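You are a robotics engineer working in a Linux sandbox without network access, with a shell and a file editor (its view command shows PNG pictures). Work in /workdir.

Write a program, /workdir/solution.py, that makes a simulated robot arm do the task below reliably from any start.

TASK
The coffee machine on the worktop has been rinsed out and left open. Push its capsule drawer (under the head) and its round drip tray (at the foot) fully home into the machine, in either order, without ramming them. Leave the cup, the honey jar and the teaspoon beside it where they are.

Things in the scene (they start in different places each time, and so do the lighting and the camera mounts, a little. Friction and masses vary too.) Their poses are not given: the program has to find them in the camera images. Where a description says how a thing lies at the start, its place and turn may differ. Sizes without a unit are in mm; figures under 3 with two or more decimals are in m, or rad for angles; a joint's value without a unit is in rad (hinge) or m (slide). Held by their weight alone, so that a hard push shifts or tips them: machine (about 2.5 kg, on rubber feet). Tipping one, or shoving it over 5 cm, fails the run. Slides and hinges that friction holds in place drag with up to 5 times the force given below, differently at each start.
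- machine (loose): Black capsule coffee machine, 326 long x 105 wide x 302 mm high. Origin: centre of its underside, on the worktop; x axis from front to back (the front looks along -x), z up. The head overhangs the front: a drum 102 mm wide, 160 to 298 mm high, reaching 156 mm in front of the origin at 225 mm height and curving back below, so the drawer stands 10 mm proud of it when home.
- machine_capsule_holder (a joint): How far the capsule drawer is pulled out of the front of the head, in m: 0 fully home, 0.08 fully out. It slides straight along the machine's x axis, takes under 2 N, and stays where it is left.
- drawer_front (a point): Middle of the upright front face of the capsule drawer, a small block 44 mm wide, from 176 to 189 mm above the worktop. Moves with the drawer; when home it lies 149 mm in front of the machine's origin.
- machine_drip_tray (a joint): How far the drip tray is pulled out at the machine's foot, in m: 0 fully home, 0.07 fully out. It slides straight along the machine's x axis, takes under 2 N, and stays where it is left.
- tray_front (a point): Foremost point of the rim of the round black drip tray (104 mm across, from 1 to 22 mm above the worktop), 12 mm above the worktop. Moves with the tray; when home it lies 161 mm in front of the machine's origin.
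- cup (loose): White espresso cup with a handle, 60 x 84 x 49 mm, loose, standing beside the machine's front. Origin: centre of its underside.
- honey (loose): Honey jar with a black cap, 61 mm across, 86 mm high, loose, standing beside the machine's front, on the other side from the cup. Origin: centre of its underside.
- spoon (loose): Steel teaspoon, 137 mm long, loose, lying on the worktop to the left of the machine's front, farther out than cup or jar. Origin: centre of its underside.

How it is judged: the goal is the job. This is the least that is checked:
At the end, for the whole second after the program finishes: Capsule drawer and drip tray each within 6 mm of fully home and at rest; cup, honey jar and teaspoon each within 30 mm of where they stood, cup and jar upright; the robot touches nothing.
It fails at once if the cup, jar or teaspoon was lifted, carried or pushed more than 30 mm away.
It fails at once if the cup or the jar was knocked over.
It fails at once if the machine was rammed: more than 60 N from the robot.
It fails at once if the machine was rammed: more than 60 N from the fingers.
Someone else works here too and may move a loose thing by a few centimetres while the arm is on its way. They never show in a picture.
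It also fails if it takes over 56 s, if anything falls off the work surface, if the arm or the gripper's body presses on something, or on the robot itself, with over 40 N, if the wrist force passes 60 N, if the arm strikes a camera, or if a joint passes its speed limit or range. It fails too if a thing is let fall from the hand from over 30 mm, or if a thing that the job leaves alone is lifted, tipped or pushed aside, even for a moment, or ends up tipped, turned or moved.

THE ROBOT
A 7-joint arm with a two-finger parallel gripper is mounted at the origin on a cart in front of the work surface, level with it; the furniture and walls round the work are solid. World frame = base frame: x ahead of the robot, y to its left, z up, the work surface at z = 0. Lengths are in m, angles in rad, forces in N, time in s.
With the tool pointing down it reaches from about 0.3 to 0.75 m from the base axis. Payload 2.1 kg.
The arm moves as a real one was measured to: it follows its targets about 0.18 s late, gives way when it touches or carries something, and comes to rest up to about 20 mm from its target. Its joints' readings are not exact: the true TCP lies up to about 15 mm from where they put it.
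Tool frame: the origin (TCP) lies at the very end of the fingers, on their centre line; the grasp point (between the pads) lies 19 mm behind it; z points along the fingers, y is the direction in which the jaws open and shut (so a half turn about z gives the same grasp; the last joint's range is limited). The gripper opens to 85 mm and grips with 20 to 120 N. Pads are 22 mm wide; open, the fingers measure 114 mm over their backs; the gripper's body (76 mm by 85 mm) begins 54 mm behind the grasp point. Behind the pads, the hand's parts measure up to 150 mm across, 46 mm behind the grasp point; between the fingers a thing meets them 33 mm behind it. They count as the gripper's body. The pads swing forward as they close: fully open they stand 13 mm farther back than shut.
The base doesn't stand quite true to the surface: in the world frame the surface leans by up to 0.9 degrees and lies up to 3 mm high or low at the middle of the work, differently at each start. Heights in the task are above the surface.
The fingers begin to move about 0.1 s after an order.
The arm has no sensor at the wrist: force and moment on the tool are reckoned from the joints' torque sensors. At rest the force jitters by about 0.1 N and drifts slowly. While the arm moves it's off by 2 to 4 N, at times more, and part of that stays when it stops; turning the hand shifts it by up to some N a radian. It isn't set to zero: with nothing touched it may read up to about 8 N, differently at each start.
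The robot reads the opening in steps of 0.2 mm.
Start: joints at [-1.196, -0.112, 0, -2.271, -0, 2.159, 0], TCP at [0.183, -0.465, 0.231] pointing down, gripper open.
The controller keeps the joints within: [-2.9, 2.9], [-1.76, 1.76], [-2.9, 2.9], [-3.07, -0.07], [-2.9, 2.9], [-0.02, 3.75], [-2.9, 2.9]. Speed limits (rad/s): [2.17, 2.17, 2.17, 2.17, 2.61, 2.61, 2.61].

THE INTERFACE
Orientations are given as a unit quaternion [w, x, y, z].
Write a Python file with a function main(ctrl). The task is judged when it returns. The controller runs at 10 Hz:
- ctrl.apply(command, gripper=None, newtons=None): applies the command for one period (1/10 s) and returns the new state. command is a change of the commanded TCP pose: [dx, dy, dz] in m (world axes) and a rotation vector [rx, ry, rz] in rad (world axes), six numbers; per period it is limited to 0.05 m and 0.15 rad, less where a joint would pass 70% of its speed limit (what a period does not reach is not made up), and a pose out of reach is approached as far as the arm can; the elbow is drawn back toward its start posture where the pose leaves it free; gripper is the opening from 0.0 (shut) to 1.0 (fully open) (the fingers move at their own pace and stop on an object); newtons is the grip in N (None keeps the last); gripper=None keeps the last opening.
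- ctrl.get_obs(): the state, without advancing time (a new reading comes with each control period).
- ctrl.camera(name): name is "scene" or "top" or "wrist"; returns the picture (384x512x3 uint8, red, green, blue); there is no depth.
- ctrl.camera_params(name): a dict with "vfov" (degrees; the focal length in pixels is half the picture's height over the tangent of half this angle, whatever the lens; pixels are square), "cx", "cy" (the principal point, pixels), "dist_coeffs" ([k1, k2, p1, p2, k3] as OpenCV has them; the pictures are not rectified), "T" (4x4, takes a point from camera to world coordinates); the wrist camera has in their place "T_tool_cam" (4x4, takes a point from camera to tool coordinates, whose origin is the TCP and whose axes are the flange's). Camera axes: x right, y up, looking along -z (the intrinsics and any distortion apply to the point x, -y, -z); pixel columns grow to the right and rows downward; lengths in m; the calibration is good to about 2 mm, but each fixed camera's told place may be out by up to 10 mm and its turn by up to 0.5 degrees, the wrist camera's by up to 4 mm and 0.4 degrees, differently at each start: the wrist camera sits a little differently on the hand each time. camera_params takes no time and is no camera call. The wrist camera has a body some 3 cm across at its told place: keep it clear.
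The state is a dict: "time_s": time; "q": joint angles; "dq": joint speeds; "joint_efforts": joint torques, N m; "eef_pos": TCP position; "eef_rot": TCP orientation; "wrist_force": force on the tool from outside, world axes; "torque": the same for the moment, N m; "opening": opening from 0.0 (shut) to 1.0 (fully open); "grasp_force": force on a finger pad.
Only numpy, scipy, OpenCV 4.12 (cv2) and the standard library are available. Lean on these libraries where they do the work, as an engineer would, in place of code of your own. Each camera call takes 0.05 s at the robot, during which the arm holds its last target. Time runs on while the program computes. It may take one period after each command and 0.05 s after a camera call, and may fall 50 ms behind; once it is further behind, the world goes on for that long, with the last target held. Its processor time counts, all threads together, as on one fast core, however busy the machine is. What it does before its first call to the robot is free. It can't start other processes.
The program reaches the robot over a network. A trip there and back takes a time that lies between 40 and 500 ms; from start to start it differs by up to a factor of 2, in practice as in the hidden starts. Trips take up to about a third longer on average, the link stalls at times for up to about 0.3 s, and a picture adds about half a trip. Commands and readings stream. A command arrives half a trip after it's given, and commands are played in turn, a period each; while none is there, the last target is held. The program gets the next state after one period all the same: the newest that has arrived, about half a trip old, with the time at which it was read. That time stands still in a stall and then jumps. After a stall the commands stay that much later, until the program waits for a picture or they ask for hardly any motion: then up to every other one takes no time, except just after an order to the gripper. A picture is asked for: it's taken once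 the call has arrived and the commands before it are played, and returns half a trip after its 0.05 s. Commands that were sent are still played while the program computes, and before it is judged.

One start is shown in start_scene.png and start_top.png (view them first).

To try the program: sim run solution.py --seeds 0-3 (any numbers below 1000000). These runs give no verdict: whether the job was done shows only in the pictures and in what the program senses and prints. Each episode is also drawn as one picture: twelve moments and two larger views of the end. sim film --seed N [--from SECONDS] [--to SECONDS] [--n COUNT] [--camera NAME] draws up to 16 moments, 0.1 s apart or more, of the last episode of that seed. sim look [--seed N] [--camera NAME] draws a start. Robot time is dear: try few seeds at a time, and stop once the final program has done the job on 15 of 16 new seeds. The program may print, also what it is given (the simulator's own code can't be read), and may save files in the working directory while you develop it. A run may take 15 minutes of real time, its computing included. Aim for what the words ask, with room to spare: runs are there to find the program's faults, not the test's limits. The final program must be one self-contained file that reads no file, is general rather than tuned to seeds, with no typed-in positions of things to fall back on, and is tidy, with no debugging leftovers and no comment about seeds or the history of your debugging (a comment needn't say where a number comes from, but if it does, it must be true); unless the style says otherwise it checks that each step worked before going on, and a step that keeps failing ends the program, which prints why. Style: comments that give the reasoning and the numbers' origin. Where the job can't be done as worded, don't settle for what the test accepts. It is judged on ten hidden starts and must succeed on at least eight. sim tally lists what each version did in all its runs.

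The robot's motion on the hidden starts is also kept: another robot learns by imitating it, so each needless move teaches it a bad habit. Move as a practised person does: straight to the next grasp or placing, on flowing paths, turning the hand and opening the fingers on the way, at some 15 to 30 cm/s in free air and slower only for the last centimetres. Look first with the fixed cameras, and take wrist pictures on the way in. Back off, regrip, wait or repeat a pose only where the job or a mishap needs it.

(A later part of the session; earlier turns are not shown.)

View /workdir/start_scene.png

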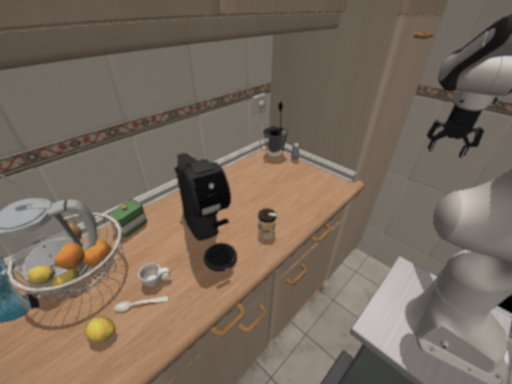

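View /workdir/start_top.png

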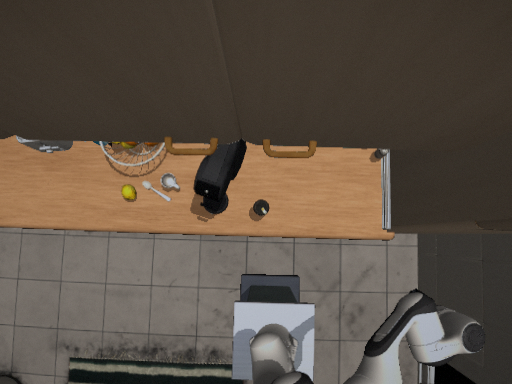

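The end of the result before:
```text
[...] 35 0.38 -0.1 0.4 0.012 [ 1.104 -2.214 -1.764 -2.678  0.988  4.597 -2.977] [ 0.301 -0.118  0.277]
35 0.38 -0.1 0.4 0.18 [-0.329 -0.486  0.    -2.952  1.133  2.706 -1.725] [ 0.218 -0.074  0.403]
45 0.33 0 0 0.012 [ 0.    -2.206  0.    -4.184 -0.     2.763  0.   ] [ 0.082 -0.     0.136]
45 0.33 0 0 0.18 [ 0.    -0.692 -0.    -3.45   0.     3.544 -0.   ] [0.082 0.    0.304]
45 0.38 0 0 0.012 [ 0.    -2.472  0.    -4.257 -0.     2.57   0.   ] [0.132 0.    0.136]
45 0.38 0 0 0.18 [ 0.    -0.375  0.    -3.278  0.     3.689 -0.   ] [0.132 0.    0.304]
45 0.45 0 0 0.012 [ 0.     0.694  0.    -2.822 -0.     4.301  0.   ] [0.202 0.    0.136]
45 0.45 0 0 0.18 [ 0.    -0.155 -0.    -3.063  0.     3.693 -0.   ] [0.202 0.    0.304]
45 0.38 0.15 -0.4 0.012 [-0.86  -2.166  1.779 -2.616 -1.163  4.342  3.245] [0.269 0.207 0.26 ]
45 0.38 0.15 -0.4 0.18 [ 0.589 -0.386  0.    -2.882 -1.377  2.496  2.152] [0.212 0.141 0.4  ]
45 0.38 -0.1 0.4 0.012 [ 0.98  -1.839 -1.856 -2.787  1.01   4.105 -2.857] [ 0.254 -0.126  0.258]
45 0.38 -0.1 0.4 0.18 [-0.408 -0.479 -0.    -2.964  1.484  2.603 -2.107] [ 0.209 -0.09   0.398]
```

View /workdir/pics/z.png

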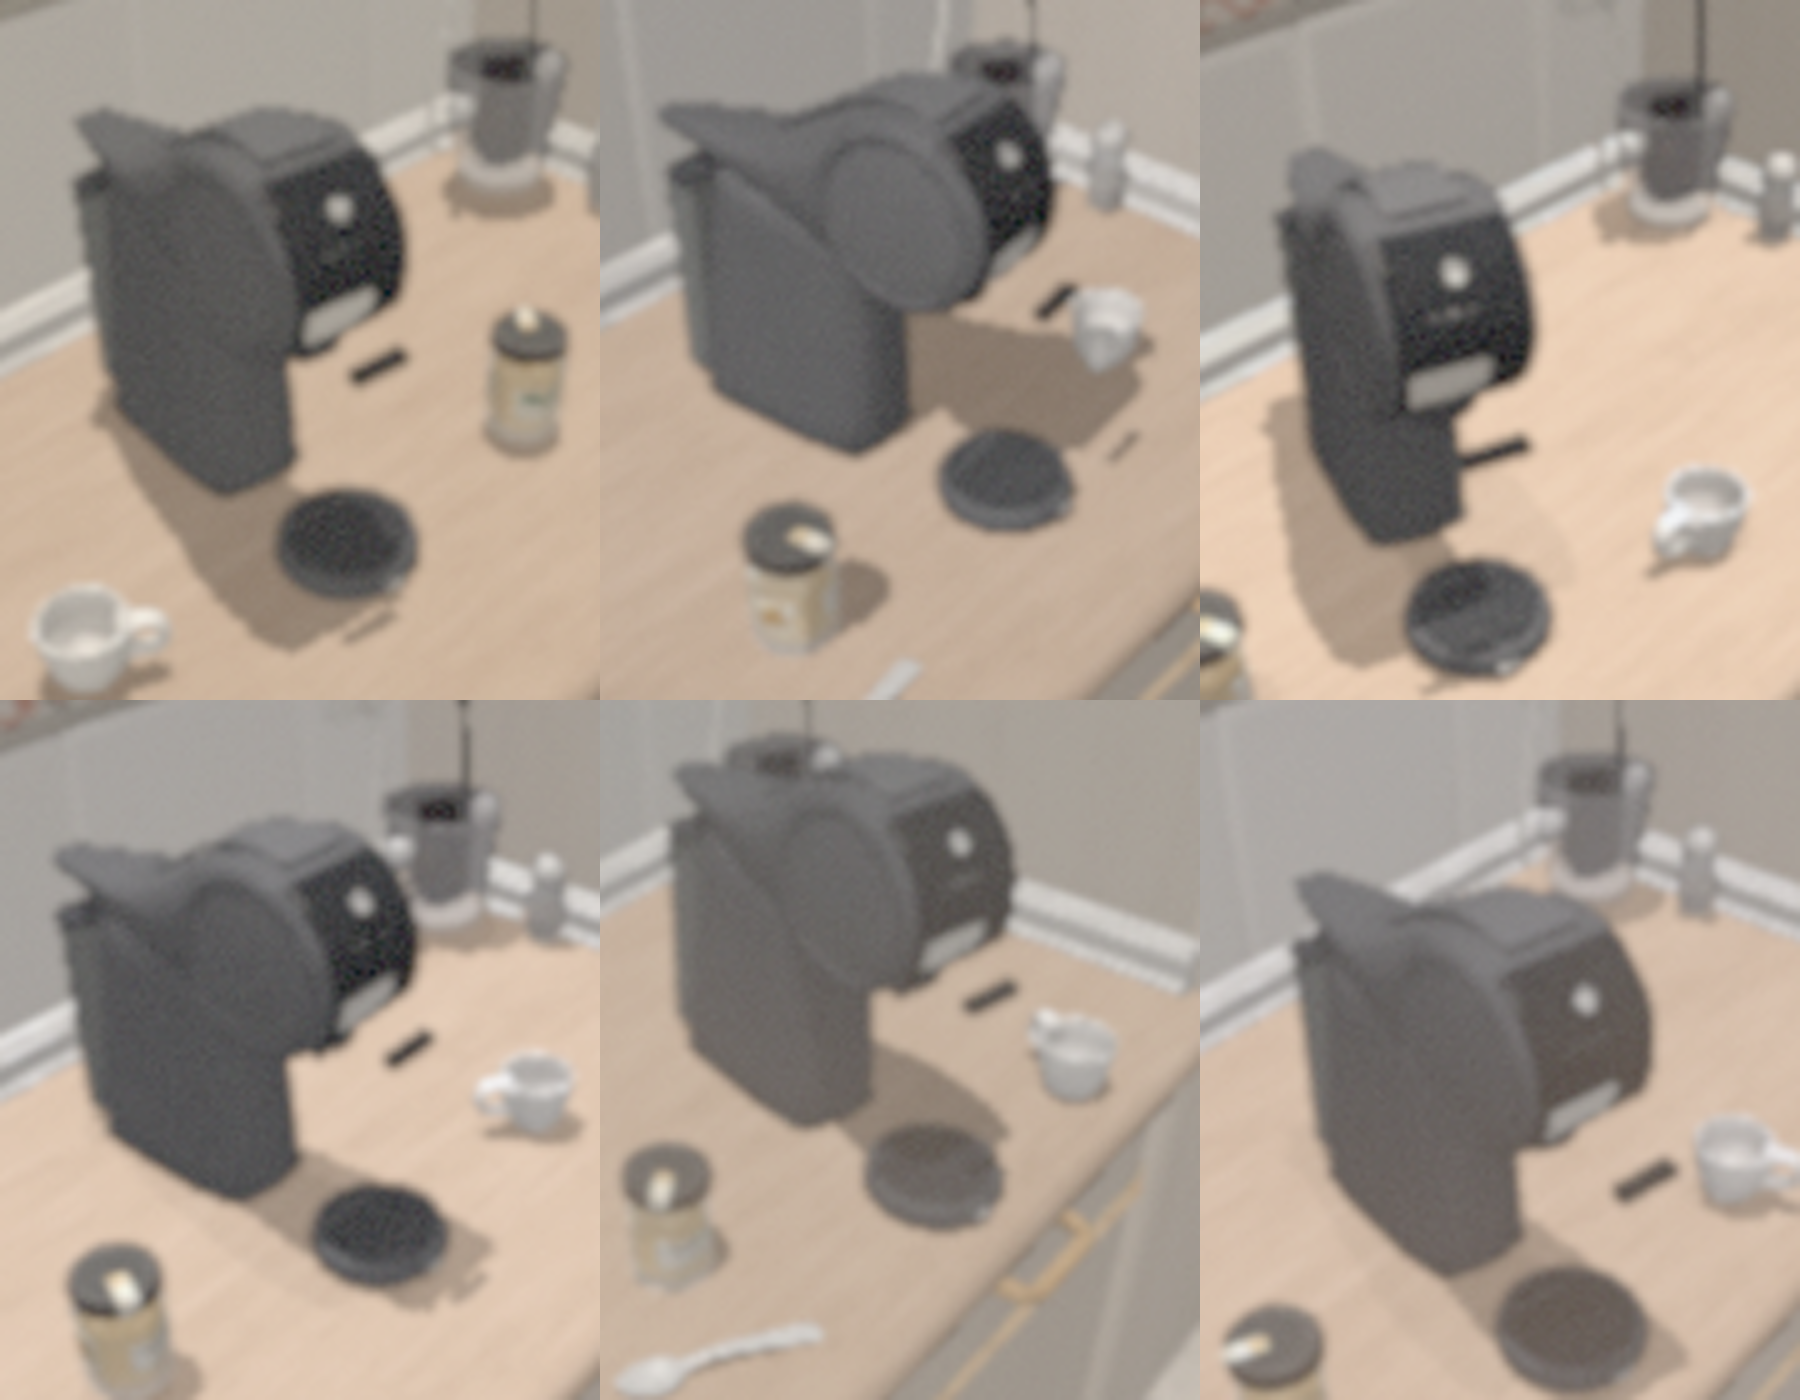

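```bash
cd /workdir; sed -i 's/^L=.*/L=0.107+0.1738/' kin.py; cat > cam.py <<'E'
import numpy as np,cv2,pickle,glob
class Cam:
    def __init__(s,p,T=None):
        s.T=p['T'] if T is None else T; f=192/np.tan(np.radians(p['vfov'])/2)
        s.K=np.array([[f,0,p['cx']],[0,f,p['cy']],[0,0,1]]); s.d=np.array(p['dist_coeffs'],float)
        s.R=s.T[:3,:3]*[1,-1,-1]; s.c=s.T[:3,3]
    def proj(s,P):
        X=(np.atleast_2d(P)-s.c)@s.R; x=X[:,:2]/X[:,2:]; r=(x*x).sum(1,keepdims=True)
        return x*(1+s.d[0]*r)*s.K[0,0]+s.K[:2,2]
    def ray(s,uv):
        x=cv2.undistortPoints(np.array(uv,float).reshape(-1,1,2),s.K,s.d).reshape(-1,2)
        return np.c_[x,np.ones(len(x))]@s.R.T
    def plane(s,uv,z):
        r=s.ray(uv); return s.c+r*((z-s.c[2])/r[:,2:])
D=[pickle.load(open(f,'rb')) for f in sorted(glob.glob('/workdir/data/p*.pkl'))]
def tri(cs,uvs):
    A=np.zeros((3,3));b=np.zeros(3)
    for c,u in zip(cs,uvs):
        r=c.ray(u)[0];r/=np.linalg.norm(r);M=np.eye(3)-np.outer(r,r);A+=M;b+=M@c.c
    return np.linalg.solve(A,b)
E
cat > r.py <<'E'
from cam import *
np.set_printoptions(precision=3,suppress=True)
bs=[(315,93),(943,66),(1404,72),(1847,119),(362,543),(869,530),(1404,569),(1898,555),(356,997),(834,971),(1393,987),(1913,959)]
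bt=[(242,131),(912,223),(1376,153),(1771,145),(275,520),(809,476),(1281,520),(1808,496),(268,819),(823,767),(1302,803),(1861,796)]
ts=[(318,224),(933,198),(1402,199),(1861,254),(361,676),(865,662),(1398,699),(1907,700),(351,1128),(842,1101),(1388,1113),(1909,1085)]
ds=[(331,156),(956,128),(1423,130),(1867,191),(373,605),(885,598),(1428,642),(1925,630),(370,1065),(853,1029),(1403,1040),(1931,1025)]
cup=[(137,128),(990,245),(1473,146),(1877,199),(177,491),(927,490),(1398,527),(1696,494),(367,853),(932,798),(1208,793),(1748,785)]
jar=[(366,144),(786,177),(1254,168),(1680,130),(385,521),(705,466),(1186,472),(1920,495),(171,781),(706,764),(1402,823),(1967,806)]
for i,d in enumerate(D):
    S,T=Cam(d['scene_p']),Cam(d['top_p'])
    fs=lambda p:(np.array(p)-[520*(i%4),440*(i//4)])/2+[90,110]
    ft=lambda p:(np.array(p)-[518*(i%4),315*(i//4)])/2.25+[140,115]
    b=tri([S,T],[fs(bs[i]),ft(bt[i])]);t=S.plane(fs(ts[i]),.02)[0]
    print(i,b,t,S.plane(fs(ds[i]),.1825)[0],T.plane(ft(cup[i]),.049)[0][:2]-t[:2],T.plane(ft(jar[i]),.086)[0][:2]-t[:2], T.plane(ft((520*(i%4)+250,315*(i//4)+262)),0)[0][0].round(3))
E
python3 r.py
```

```text
0 [0.601 0.124 0.278] [0.6   0.121 0.02 ] [0.571 0.122 0.182] [0.037 0.19 ] [-0.002 -0.198] 0.403
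1 [ 0.494 -0.087  0.274] [ 0.475 -0.077  0.02 ] [ 0.449 -0.08   0.182] [-0.005 -0.172] [0.109 0.177] 0.442
2 [ 0.581 -0.026  0.256] [ 0.549 -0.002  0.02 ] [ 0.518 -0.008  0.182] [ 0.069 -0.207] [0.038 0.176] 0.425
3 [0.605 0.159 0.276] [0.597 0.164 0.02 ] [0.562 0.177 0.183] [-0.063 -0.175] [0.061 0.161] 0.428
4 [0.527 0.073 0.282] [0.512 0.072 0.02 ] [0.502 0.072 0.182] [0.083 0.163] [ 0.017 -0.185] 0.444
5 [0.568 0.05  0.266] [0.553 0.068 0.02 ] [0.515 0.074 0.183] [ 0.011 -0.229] [0.053 0.153] 0.417
6 [0.505 0.108 0.281] [0.509 0.112 0.02 ] [0.458 0.116 0.182] [-0.004 -0.202] [0.079 0.166] 0.413
7 [0.536 0.085 0.276] [0.508 0.1   0.02 ] [0.476 0.098 0.182] [0.054 0.177] [ 0.044 -0.2  ] 0.418
8 [0.54  0.079 0.279] [0.535 0.082 0.02 ] [0.501 0.089 0.182] [-0.04  -0.177] [0.09  0.156] 0.434
9 [0.613 0.044 0.266] [0.579 0.054 0.02 ] [0.56  0.05  0.182] [ 0.02  -0.203] [0.071 0.189] 0.434
10 [0.554 0.07  0.259] [0.536 0.08  0.02 ] [0.521 0.075 0.182] [0.061 0.156] [-0.004 -0.177] 0.42
11 [0.573 0.035 0.271] [0.564 0.04  0.02 ] [0.52  0.05  0.182] [0.054 0.177] [ 0.017 -0.193] 0.438
```

```bash
cd /workdir; cat > fit0.py <<'E'
from cam import *
import time
from scipy.optimize import least_squares
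np.set_printoptions(precision=4,suppress=True,linewidth=160)
def box(x0,x1,w,z0,z1): return np.array([[x,y,z] for x in(x0,x1) for y in(-w,w) for z in(z0,z1)])
a=np.linspace(0,2*np.pi,32,endpoint=False)
S0=dict(dx=-.087,dz=.229,dr=.069,dw=.049,bf=-.05,bw=.04,bb=.15,bw2=.045,bh=.22,tr=.052,th=.021)
def parts(S,dr,tr):
    drum=np.array([[S['dx']+S['dr']*np.cos(t),y,S['dz']+S['dr']*np.sin(t)] for t in a for y in(-S['dw'],S['dw'])])
    body=np.array([[x,s*w,z] for x,w in((S['bf'],S['bw']),(S['bb'],S['bw2'])) for s in(-1,1) for z in(0.002,S['bh'])])
    tray=np.array([[-.109-tr+S['tr']*np.cos(t),S['tr']*np.sin(t),z] for t in a for z in(.001,S['th'])])
    blk=box(-.149-dr,-.144-dr,.022,.176,.189)
    return [drum,body,tray,blk]
def world(P,x,y,yaw,z=0):
    c,s=np.cos(yaw),np.sin(yaw); return P@np.array([[c,s,0],[-s,c,0],[0,0,1]])+[x,y,z]
def feat(im):
    im=im.astype(np.float32); return im[...,0]+np.clip(im[...,0]-im[...,2],0,None)
def outline(cam,PS,step):
    H=[];out=[]
    for P in PS:
        u=cam.proj(P).astype(np.float32);h=cv2.convexHull(u,returnPoints=False)[:,0];H.append((u,h))
    off=0
    for k,(u,h) in enumerate(H):
        i,j=h,np.roll(h,-1);e=u[j]-u[i];l=np.linalg.norm(e,axis=1);cum=np.r_[0,np.cumsum(l)]
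        s=np.arange(step/2,cum[-1],step);m=np.searchsorted(cum,s)-1;t=(s-cum[m])/l[m]
        p=u[i[m]]+e[m]*t[:,None];n=np.c_[e[m,1],-e[m,0]]/l[m,None]
        ok=np.array([all(cv2.pointPolygonTest(H[q][0][H[q][1]],tuple(map(float,x)),False)<0 for q in range(len(H)) if q!=k) for x in p+2*n])
        out.append(np.c_[i[m]+off,j[m]+off,t,n][ok]);off+=len(u)
    o=np.vstack(out);return o[:,0].astype(int),o[:,1].astype(int),o[:,2:3],o[:,3:]
def pts(V,o): return V[o[0]]*(1-o[2])+V[o[1]]*o[2]
def edges(F,p,n,R,dark):
    s=np.arange(-R-2,R+2.01,.5);g=(p[:,None]+n[:,None]*s[:,None]).astype(np.float32)
    v=cv2.remap(F,g[...,0],g[...,1],cv2.INTER_LINEAR,borderMode=cv2.BORDER_CONSTANT,borderValue=0)
    v=np.minimum(v,400)
    gr=v[:,5:-3]-v[:,3:-5]; sc=gr*(v[:,:-8]<dark)*(v[:,8:]>v[:,:-8]+30)/(v[:,:-8]+v[:,8:]+30)*np.exp(-.5*(s[4:-4]/R)**2)
    k=sc.argmax(1);r=np.arange(len(p));ok=sc[r,k]>.05
    kk=np.clip(k[:,None]+np.arange(-3,4),0,gr.shape[1]-1);w=np.clip(gr[r[:,None],kk],0,None)**2+1e-6
    d=(w*s[4:-4][kk]).sum(1)/w.sum(1)
    return p+n*d[:,None],ok
def refine(views,x,S,Rs=(8,5,3,3)):
    V=lambda x:[world(P,*x[:3]) for P in parts(S,x[3],x[4])]
    for R in Rs:
        M=[]
        for cam,F in views:
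            PS=V(x);o=outline(cam,PS,3);e,ok=edges(F,cam.proj(pts(np.vstack(PS),o)),o[3],R,75);M.append((cam,tuple(q[ok] for q in o),e[ok]))
        def f(x):
            W=np.vstack(V(x));return np.concatenate([((c.proj(pts(W,o))-e)*o[3]).sum(1) for c,o,e in M]+[(x[3:]-.06)*5])
        x=least_squares(f,x,loss='cauchy',f_scale=R/3,x_scale=[.01,.01,.1,.01,.01],max_nfev=6).x
    return x,M
def coarse(views):
    rng=np.random.default_rng(0)
    PS=parts(S0,.06,.06)
    inside=np.vstack([rng.dirichlet(np.ones(len(P))*.03,n)@P for P,n in zip(PS[:3],(40,40,20))])
    ring=np.array([[-.169+.08*np.cos(t),.08*np.sin(t),0] for t in np.radians(np.arange(70,291,15))]+[[x,s*.085,.2] for x in(-.13,-.08,-.03) for s in(-1,1)])
    G=np.array([[x,y,0] for x in np.arange(.55,.9,.02) for y in np.arange(-.35,.4,.02)]);best=[]
    for yaw in np.radians(np.arange(-40,41,10)):
        P=(world(np.vstack([inside,ring]),0,0,yaw)[None]+G[:,None]).reshape(-1,3);sc=0
        for cam,F in views:
            u=cam.proj(P).astype(np.float32).reshape(len(G),-1,2);v=cv2.remap(np.clip((85-F)/25,0,1),u[...,0].copy(),u[...,1].copy(),cv2.INTER_LINEAR)
            sc=sc+v[:,:100].mean(1)-.5*v[:,100:].mean(1)
        best.append((sc.max(),*G[sc.argmax(),:2],yaw))
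    return max(best)
if __name__=='__main__':
    ims=[];X=[]
    for d in D:
        views=[(Cam(d[c+'_p']),feat(d[c])) for c in('scene','top')]
        t=time.time();b=coarse(views);t1=time.time();x,M=refine(views,np.r_[b[1:],.06,.06],S0);print(np.array(b),x,np.degrees(x[2]).round(1),round(t1-t,3),round(time.time()-t1,3));X.append(x)
        for (c,o,e),nm,(x0,y0) in zip(M,('scene','top'),((170,110),(190,120))):
            im=cv2.resize(d[nm][y0:y0+170,x0:x0+170,::-1],None,fx=2,fy=2)
            PS=[world(P,*x[:3]) for P in parts(S0,x[3],x[4])];o=outline(c,PS,2)
            for u in c.proj(pts(np.vstack(PS),o)): cv2.circle(im,tuple(((u-[x0,y0]+.5)*2-.5).round().astype(int)),0,(0,255,0),-1)
            ims.append(im)
    cv2.imwrite('pics/f.png',np.vstack([np.hstack(ims[i:i+6]) for i in range(0,24,6)]));np.save('data/X.npy',X)
E
python3 fit0.py
```

View /workdir/pics/f.png

```text
[ 1.4614  0.75    0.09   -0.3491] [ 0.751   0.0935 -0.22    0.0347  0.0474] -12.6 0.252 0.204
[ 1.5804  0.63   -0.13   -0.3491] [ 0.6306 -0.1131 -0.2177  0.0367  0.0392] -12.5 0.253 0.195
[ 1.574   0.73   -0.03   -0.1745] [ 0.7073 -0.0096  0.0355  0.039   0.0399] 2.0 0.157 0.133
[ 1.6366  0.75    0.09   -0.5236] [ 0.747   0.0972 -0.4102  0.0522  0.0542] -23.5 0.155 0.13
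[ 1.5331  0.67    0.03   -0.3491] [ 0.68    0.0446 -0.1803  0.0335  0.0645] -10.3 0.159 0.182
[ 1.5628  0.71   -0.01   -0.5236] [ 0.7199  0.0046 -0.3007  0.0683  0.059 ] -17.2 0.241 0.195
[ 1.5854  0.69    0.07   -0.1745] [ 0.6586  0.0676 -0.2736  0.0585  0.0433] -15.7 0.18 0.121
[ 1.6613  0.69    0.05   -0.3491] [ 0.6807  0.0721 -0.1107  0.0581  0.0574] -6.3 0.164 0.124
[ 1.4653  0.71    0.03   -0.3491] [ 0.6879  0.0309 -0.3243  0.0489  0.0535] -18.6 0.163 0.132
[ 1.5649  0.75    0.03   -0.1745] [0.7545 0.0526 0.0255 0.0475 0.0537] 1.5 0.17 0.118
[ 1.4964  0.71    0.03   -0.3491] [ 0.6979  0.0422 -0.2149  0.0323  0.0556] -12.3 0.157 0.13
[ 1.5865  0.71   -0.01   -0.3491] [ 0.7183 -0.0042 -0.2813  0.0571  0.0488] -16.1 0.158 0.129
```

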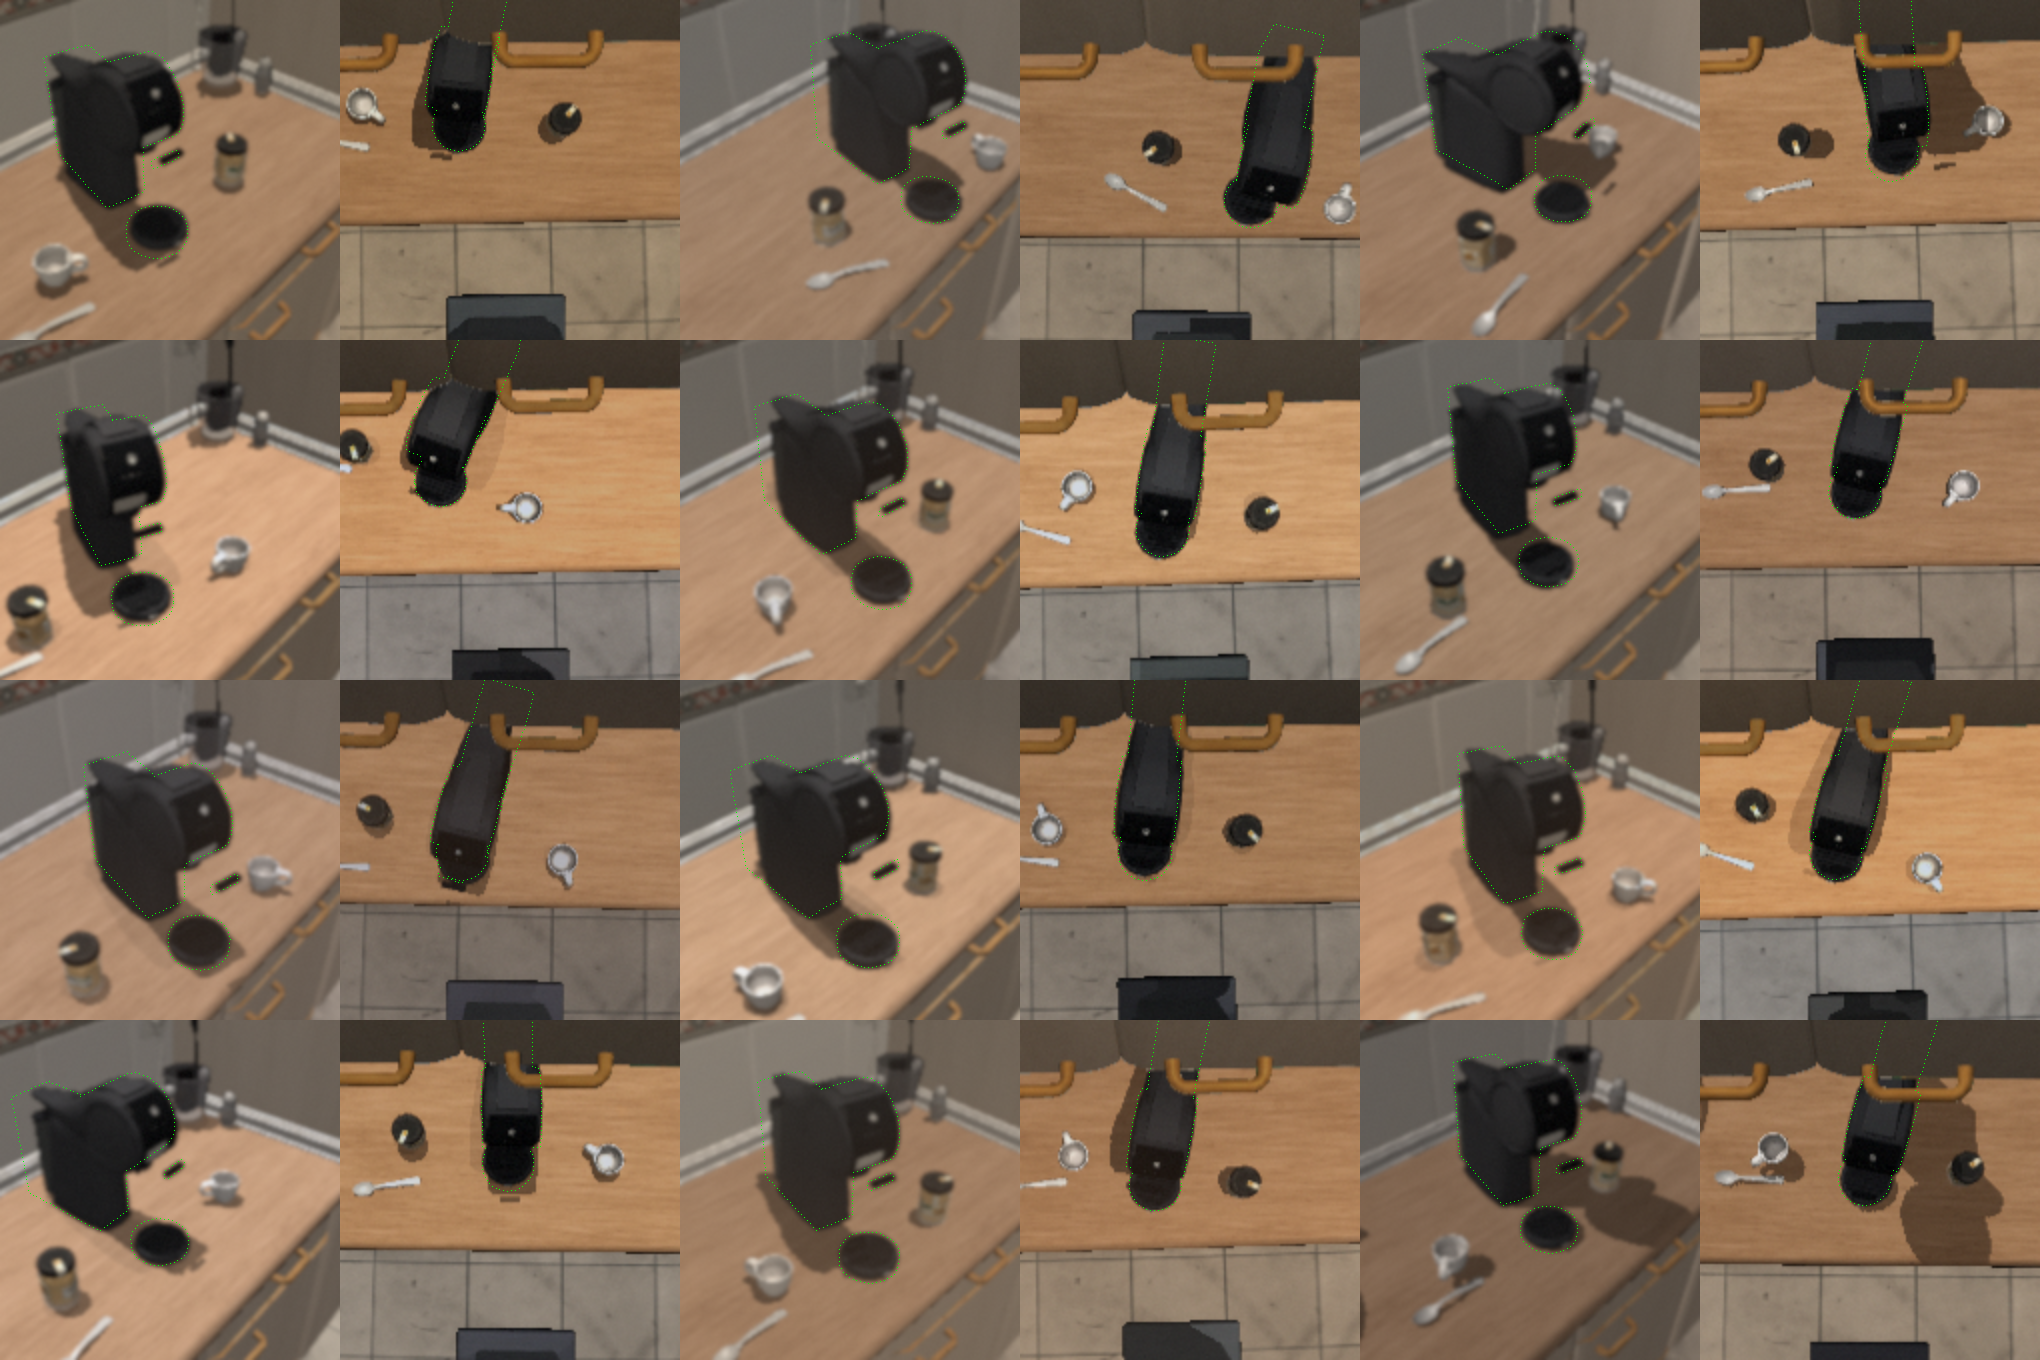

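```bash
cd /workdir; cat > ex1.py <<'E'
import numpy as np, pickle, glob
from scipy.spatial.transform import Rotation as Rot
np.set_printoptions(precision=3,suppress=True,linewidth=200)
D=[pickle.load(open(f,'rb')) for f in sorted(glob.glob('/workdir/data/p*.pkl'))]
X=np.load('/workdir/data/X.npy')
def toolR(yaw,tilt): return Rot.from_euler('z',yaw)*Rot.from_euler('y',-np.radians(tilt))*Rot.from_euler('x',np.pi)
def main(ctrl):
    T=ctrl.camera_params('scene')['T']; i=int(np.argmin([abs(d['scene_p']['T']-T).sum() for d in D])); x=X[i]
    o=ctrl.get_obs(); st=dict(p=o['eef_pos'].copy(),R=Rot.from_quat(o['eef_rot'],scalar_first=True)); log=[];pics=[]
    def step(p,R,g=0.):
        o=ctrl.apply(np.r_[p-st['p'],(R*st['R'].inv()).as_rotvec()],gripper=g); st['p'],st['R']=p,R; log.append((p,R.as_quat(),o)); return o
    def go(p,R,n):
        p0,R0=st['p'],st['R'];rv=(R*R0.inv()).as_rotvec()
        for k in range(1,n+1):
            s=.5-.5*np.cos(np.pi*k/n); step(p0+(p-p0)*s,Rot.from_rotvec(rv*s)*R0)
        for k in range(8): o=step(p,R)
        im=ctrl.camera('wrist');o=ctrl.get_obs();pics.append((im,o))
        print(o['time_s'],'err',o['eef_pos']-p,(Rot.from_quat(o['eef_rot'],scalar_first=True)*R.inv()).as_rotvec(),'q',o['q'],'F',o['wrist_force'])
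    W=lambda a,b,c: Rot.from_euler('z',x[2]).apply([a,b,c])+[x[0],x[1],0]
    pics.append((ctrl.camera('wrist'),o))
    go(W(-.25,-.12,.24),toolR(x[2]+.3,30),30)
    go(W(-.25,0,.18),toolR(x[2],28 if i==1 else 38),12)
    go(W(-.26,0,.11),toolR(x[2],22 if i==1 else 30),10)
    go(W(-.26,0,.04),toolR(x[2],18 if i==1 else 27),10)
    go(W(-.26,.1,.22),toolR(x[2]-.3,25 if i==1 else 30),18)
    pickle.dump(dict(log=log,pics=pics,wp=ctrl.camera_params('wrist')),open('/workdir/data/e%02d.pkl'%i,'wb'))
E
sim run ex1.py --seeds 3; sim run ex1.py --seeds 1; ls data pics; python3 -c "
import numpy as np;print(np.load('data/X.npy')[:4])"
```

```text
seed 3: ran (14.47 s)
  peaks (forces smoothed over 0.04 s; joint_speed as a share of its limit): {'wrist_N': 1.2, 'joint_speed': 0.68}
  printed:
    4.125 err [-0.007 -0.002 -0.002] [ 0.001  0.01  -0.013] q [-0.261 -0.609  0.233 -2.906  0.437  2.798 -0.397] F [-1.824  0.109  0.154]
    6.3083 err [-0.006  0.    -0.006] [-0.001  0.018  0.012] q [-0.746 -0.48   1.186 -2.871  0.353  3.16   0.439] F [0.76  0.706 1.119]
    8.3417 err [-0.006 -0.005 -0.002] [-0.027  0.007  0.006] q [-1.105 -0.355  1.475 -2.845  0.097  3.202  0.623] F [-0.151 -0.836 -0.325]
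    10.3417 err [-0.008  0.001 -0.001] [0.002 0.017 0.008] q [-1.791 -0.372  2.068 -2.785 -0.252  3.344  0.916] F [-0.599 -0.069  0.077]
    13.1333 err [-0.001 -0.004  0.   ] [-0.013 -0.011  0.014] q [-0.684 -0.368  1.158 -2.479 -0.259  2.576  1.279] F [-0.101  0.768 -1.568]
seed 3 drawn, picture: /workdir/pics/film_13_3.png
1 run
seed 1: ran (14.12 s)
  peaks (forces smoothed over 0.04 s; joint_speed as a share of its limit): {'wrist_N': 1.13, 'joint_speed': 0.69}
  printed:
    4.0333 err [-0.008 -0.003 -0.002] [-0.003  0.008  0.006] q [-0.147 -0.481  0.263 -2.818  0.365  2.852 -0.292] F [-1.712  4.653  0.376]
    6.175 err [-0.008 -0.004 -0.004] [0.002 0.025 0.024] q [-0.834 -0.42   1.267 -2.757 -0.012  3.135  0.718] F [-2.509  2.584  1.83 ]
    8.1083 err [-0.005 -0.012  0.001] [-0.029  0.005  0.015] q [-1.245 -0.339  1.633 -2.716 -0.192  3.149  0.851] F [0.8   1.949 2.262]
    10.05 err [-0.008 -0.007  0.004] [-0.003  0.017  0.018] q [-1.823 -0.383  2.185 -2.664 -0.277  3.265  0.938] F [-0.286  2.56   1.898]
    12.7917 err [-0.001 -0.007 -0.002] [-0.001  0.003  0.03 ] q [-0.946 -0.354  1.488 -2.342 -0.188  2.563  1.218] F [-1.249  2.348  2.36 ]
seed 1 drawn, picture: /workdir/pics/film_14_1.png
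1 run
data:
X.npy
e00.pkl
e05.pkl
p00.pkl
p01.pkl
p02.pkl
p03.pkl
p04.pkl
p05.pkl
p06.pkl
p07.pkl
p08.pkl
p09.pkl
p10.pkl
p11.pkl

pics:
f.png
film_13_3.png
film_14_1.png
look_1.png
m_scene.png
m_top.png
w.png
z.png
[[ 0.75099671  0.093466   -0.21995322  0.03474396  0.04742168]
 [ 0.63064979 -0.11310298 -0.21773944  0.03671408  0.03919877]
 [ 0.70730847 -0.00959448  0.03545667  0.03900573  0.03989241]
 [ 0.74697587  0.0971898  -0.41016997  0.05222981  0.05419489]]
```

```bash
cd /workdir; python3 -c "
import pickle,cv2,numpy as np
g=lambda im:(255*(im/255.)**.6).astype(np.uint8)
ims=[g(p[0][...,::-1]) for n in ('00','05') for p in pickle.load(open(f'data/e{n}.pkl','rb'))['pics']]
cv2.imwrite('pics/w.png',np.vstack([np.hstack(ims[i:i+3]) for i in range(0,12,3)]))
np.set_printoptions(precision=3,suppress=True,linewidth=200)
for p,q,o in pickle.load(open('data/e05.pkl','rb'))['log'][:62]: print(round(o['time_s'],3),p,o['eef_pos'],o['wrist_force'].round(1),round(o['opening'],2))
"
```

View /workdir/pics/w.png

View /workdir/pics/film_13_3.png

```text
0.242 [ 0.183 -0.463  0.23 ] [ 0.183 -0.464  0.23 ] [0.7 1.  1.9] 1.0
0.342 [ 0.185 -0.459  0.23 ] [ 0.183 -0.464  0.23 ] [1.1 1.  1.7] 0.99
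0.442 [ 0.189 -0.454  0.23 ] [ 0.183 -0.464  0.23 ] [1.4 1.  1.6] 0.84
0.542 [ 0.194 -0.446  0.231] [ 0.183 -0.463  0.229] [ 1.2 -0.2  1.9] 0.68
0.642 [ 0.2   -0.435  0.231] [ 0.184 -0.461  0.228] [ 0.4 -0.6  0.4] 0.5
0.742 [ 0.208 -0.423  0.231] [ 0.188 -0.457  0.226] [ 1.3 -0.5 -0.6] 0.32
0.842 [ 0.216 -0.409  0.231] [ 0.195 -0.45   0.225] [ 0.4 -1.1 -0.1] 0.13
0.942 [ 0.226 -0.393  0.232] [ 0.203 -0.44   0.225] [ 0.7 -0.6  0.3] 0.0
1.042 [ 0.237 -0.376  0.232] [ 0.212 -0.427  0.225] [ 0.7 -1.2  0.1] 0.0
1.142 [ 0.248 -0.357  0.233] [ 0.222 -0.413  0.226] [ 0.9  0.3 -0.4] 0.0
1.242 [ 0.261 -0.337  0.233] [ 0.232 -0.396  0.227] [0.5 0.5 1.6] 0.0
1.342 [ 0.273 -0.316  0.234] [ 0.244 -0.378  0.228] [ 0.3 -1.7  0.1] 0.0
1.442 [ 0.287 -0.295  0.234] [ 0.257 -0.358  0.229] [ 0.2 -0.7  0.3] 0.0
1.542 [ 0.3   -0.272  0.235] [ 0.27  -0.337  0.229] [ 0.3 -1.  -1.1] 0.0
1.642 [ 0.314 -0.25   0.235] [ 0.283 -0.316  0.23 ] [-0.1  0.5 -0.2] 0.0
1.742 [ 0.328 -0.228  0.236] [ 0.296 -0.293  0.231] [ 0.3 -0.7 -0.3] 0.0
1.842 [ 0.341 -0.206  0.236] [ 0.31  -0.27   0.231] [ 1.4 -0.8 -0.1] 0.0
1.942 [ 0.355 -0.184  0.237] [ 0.324 -0.247  0.232] [ 0.7 -0.7  0.3] 0.0
2.042 [ 0.368 -0.163  0.237] [ 0.337 -0.224  0.232] [-0.  -0.5 -0.1] 0.0
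2.142 [ 0.38  -0.143  0.238] [ 0.35  -0.201  0.233] [-0.4 -0.3  0.5] 0.0
2.233 [ 0.391 -0.124  0.238] [ 0.362 -0.181  0.233] [-1.6  1.2  0.8] 0.0
2.342 [ 0.402 -0.107  0.238] [ 0.375 -0.158  0.234] [ 0.   0.3 -0.3] 0.0
2.442 [ 0.412 -0.091  0.239] [ 0.386 -0.139  0.234] [-0.6 -0.3 -1.3] 0.0
2.542 [ 0.42  -0.077  0.239] [ 0.396 -0.12   0.235] [ 0.2 -0.1  0.5] 0.0
2.642 [ 0.428 -0.065  0.239] [ 0.405 -0.103  0.237] [-0.   0.5 -0.9] 0.0
2.742 [ 0.434 -0.055  0.24 ] [ 0.413 -0.088  0.239] [-0.3  0.8 -1. ] 0.0
2.842 [ 0.439 -0.046  0.24 ] [ 0.42  -0.074  0.241] [0.7 0.4 1.2] 0.0
2.942 [ 0.443 -0.041  0.24 ] [ 0.426 -0.063  0.242] [-0.7  0.8 -0.7] 0.0
3.042 [ 0.445 -0.037  0.24 ] [ 0.431 -0.054  0.241] [-0.4  0.4  1. ] 0.0
3.142 [ 0.446 -0.036  0.24 ] [ 0.434 -0.047  0.24 ] [-0.5 -0.3  0.1] 0.0
3.242 [ 0.446 -0.036  0.24 ] [ 0.437 -0.042  0.239] [-1.3 -0.5 -0.1] 0.0
3.342 [ 0.446 -0.036  0.24 ] [ 0.438 -0.04   0.238] [-2.  -0.2 -1. ] 0.0
3.442 [ 0.446 -0.036  0.24 ] [ 0.438 -0.039  0.237] [-1.8 -1.  -0.3] 0.0
3.542 [ 0.446 -0.036  0.24 ] [ 0.438 -0.039  0.237] [-1.3 -0.6  0.1] 0.0
3.642 [ 0.446 -0.036  0.24 ] [ 0.438 -0.039  0.238] [-1.5 -0.7 -0.4] 0.0
3.742 [ 0.446 -0.036  0.24 ] [ 0.438 -0.039  0.238] [-1.5 -0.1 -0.2] 0.0
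3.842 [ 0.446 -0.036  0.24 ] [ 0.438 -0.039  0.238] [-2.   0.  -0.3] 0.0
3.942 [ 0.446 -0.036  0.24 ] [ 0.439 -0.038  0.238] [-1.7  0.3 -0.5] 0.0
4.225 [ 0.446 -0.034  0.239] [ 0.439 -0.038  0.238] [-1.7  0.5  0.2] 0.0
4.325 [ 0.448 -0.028  0.236] [ 0.439 -0.038  0.238] [-2.1  0.2 -0.1] 0.0
4.425 [ 0.451 -0.019  0.231] [ 0.439 -0.037  0.238] [-2.5 -0.1  0.6] 0.0
4.525 [ 0.454 -0.007  0.225] [ 0.441 -0.036  0.238] [-1.5 -1.4  1.2] 0.0
4.625 [0.459 0.006 0.218] [ 0.445 -0.031  0.237] [-1.1  1.3  0.6] 0.0
4.725 [0.463 0.021 0.21 ] [ 0.45  -0.02   0.233] [-0.5 -1.2  1.1] 0.0
4.825 [0.468 0.036 0.202] [ 0.454 -0.005  0.227] [-1.8  0.4  0.8] 0.0
4.925 [0.472 0.05  0.195] [0.458 0.011 0.219] [-0.2 -0.9 -0.6] 0.0
5.025 [0.476 0.062 0.189] [0.462 0.026 0.211] [ 0.9 -0.1  0.1] 0.0
5.125 [0.479 0.071 0.184] [0.464 0.039 0.202] [-0.2  0.  -0.5] 0.0
5.225 [0.481 0.077 0.181] [0.466 0.05  0.193] [-0.3  0.8 -1.1] 0.0
5.325 [0.481 0.079 0.18 ] [0.469 0.061 0.186] [-0.6 -0.5 -0.2] 0.0
5.425 [0.481 0.079 0.18 ] [0.472 0.07  0.18 ] [-0.1  1.1 -0.7] 0.0
5.525 [0.481 0.079 0.18 ] [0.473 0.075 0.177] [ 1.1  1.2 -1.5] 0.0
5.625 [0.481 0.079 0.18 ] [0.474 0.077 0.175] [ 0.8  0.2 -0.9] 0.0
5.725 [0.481 0.079 0.18 ] [0.475 0.077 0.175] [ 1.4 -0.3  0.4] 0.0
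5.825 [0.481 0.079 0.18 ] [0.475 0.077 0.175] [1.5 0.2 0.3] 0.0
5.925 [0.481 0.079 0.18 ] [0.475 0.077 0.175] [ 0.3  0.2 -0.8] 0.0
6.025 [0.481 0.079 0.18 ] [0.475 0.078 0.175] [ 0.4  0.9 -0.3] 0.0
6.125 [0.481 0.079 0.18 ] [0.475 0.078 0.175] [ 0.2  1.5 -0.1] 0.0
6.408 [0.481 0.079 0.178] [0.475 0.079 0.174] [0.7 1.  0.7] 0.0
6.508 [0.48  0.079 0.173] [0.475 0.079 0.174] [0.7 0.9 1.3] 0.0
6.608 [0.479 0.079 0.166] [0.475 0.079 0.174] [0.6 1.7 1.4] 0.0
6.708 [0.478 0.08  0.156] [0.476 0.078 0.174] [0.2 1.2 1.3] 0.0
```

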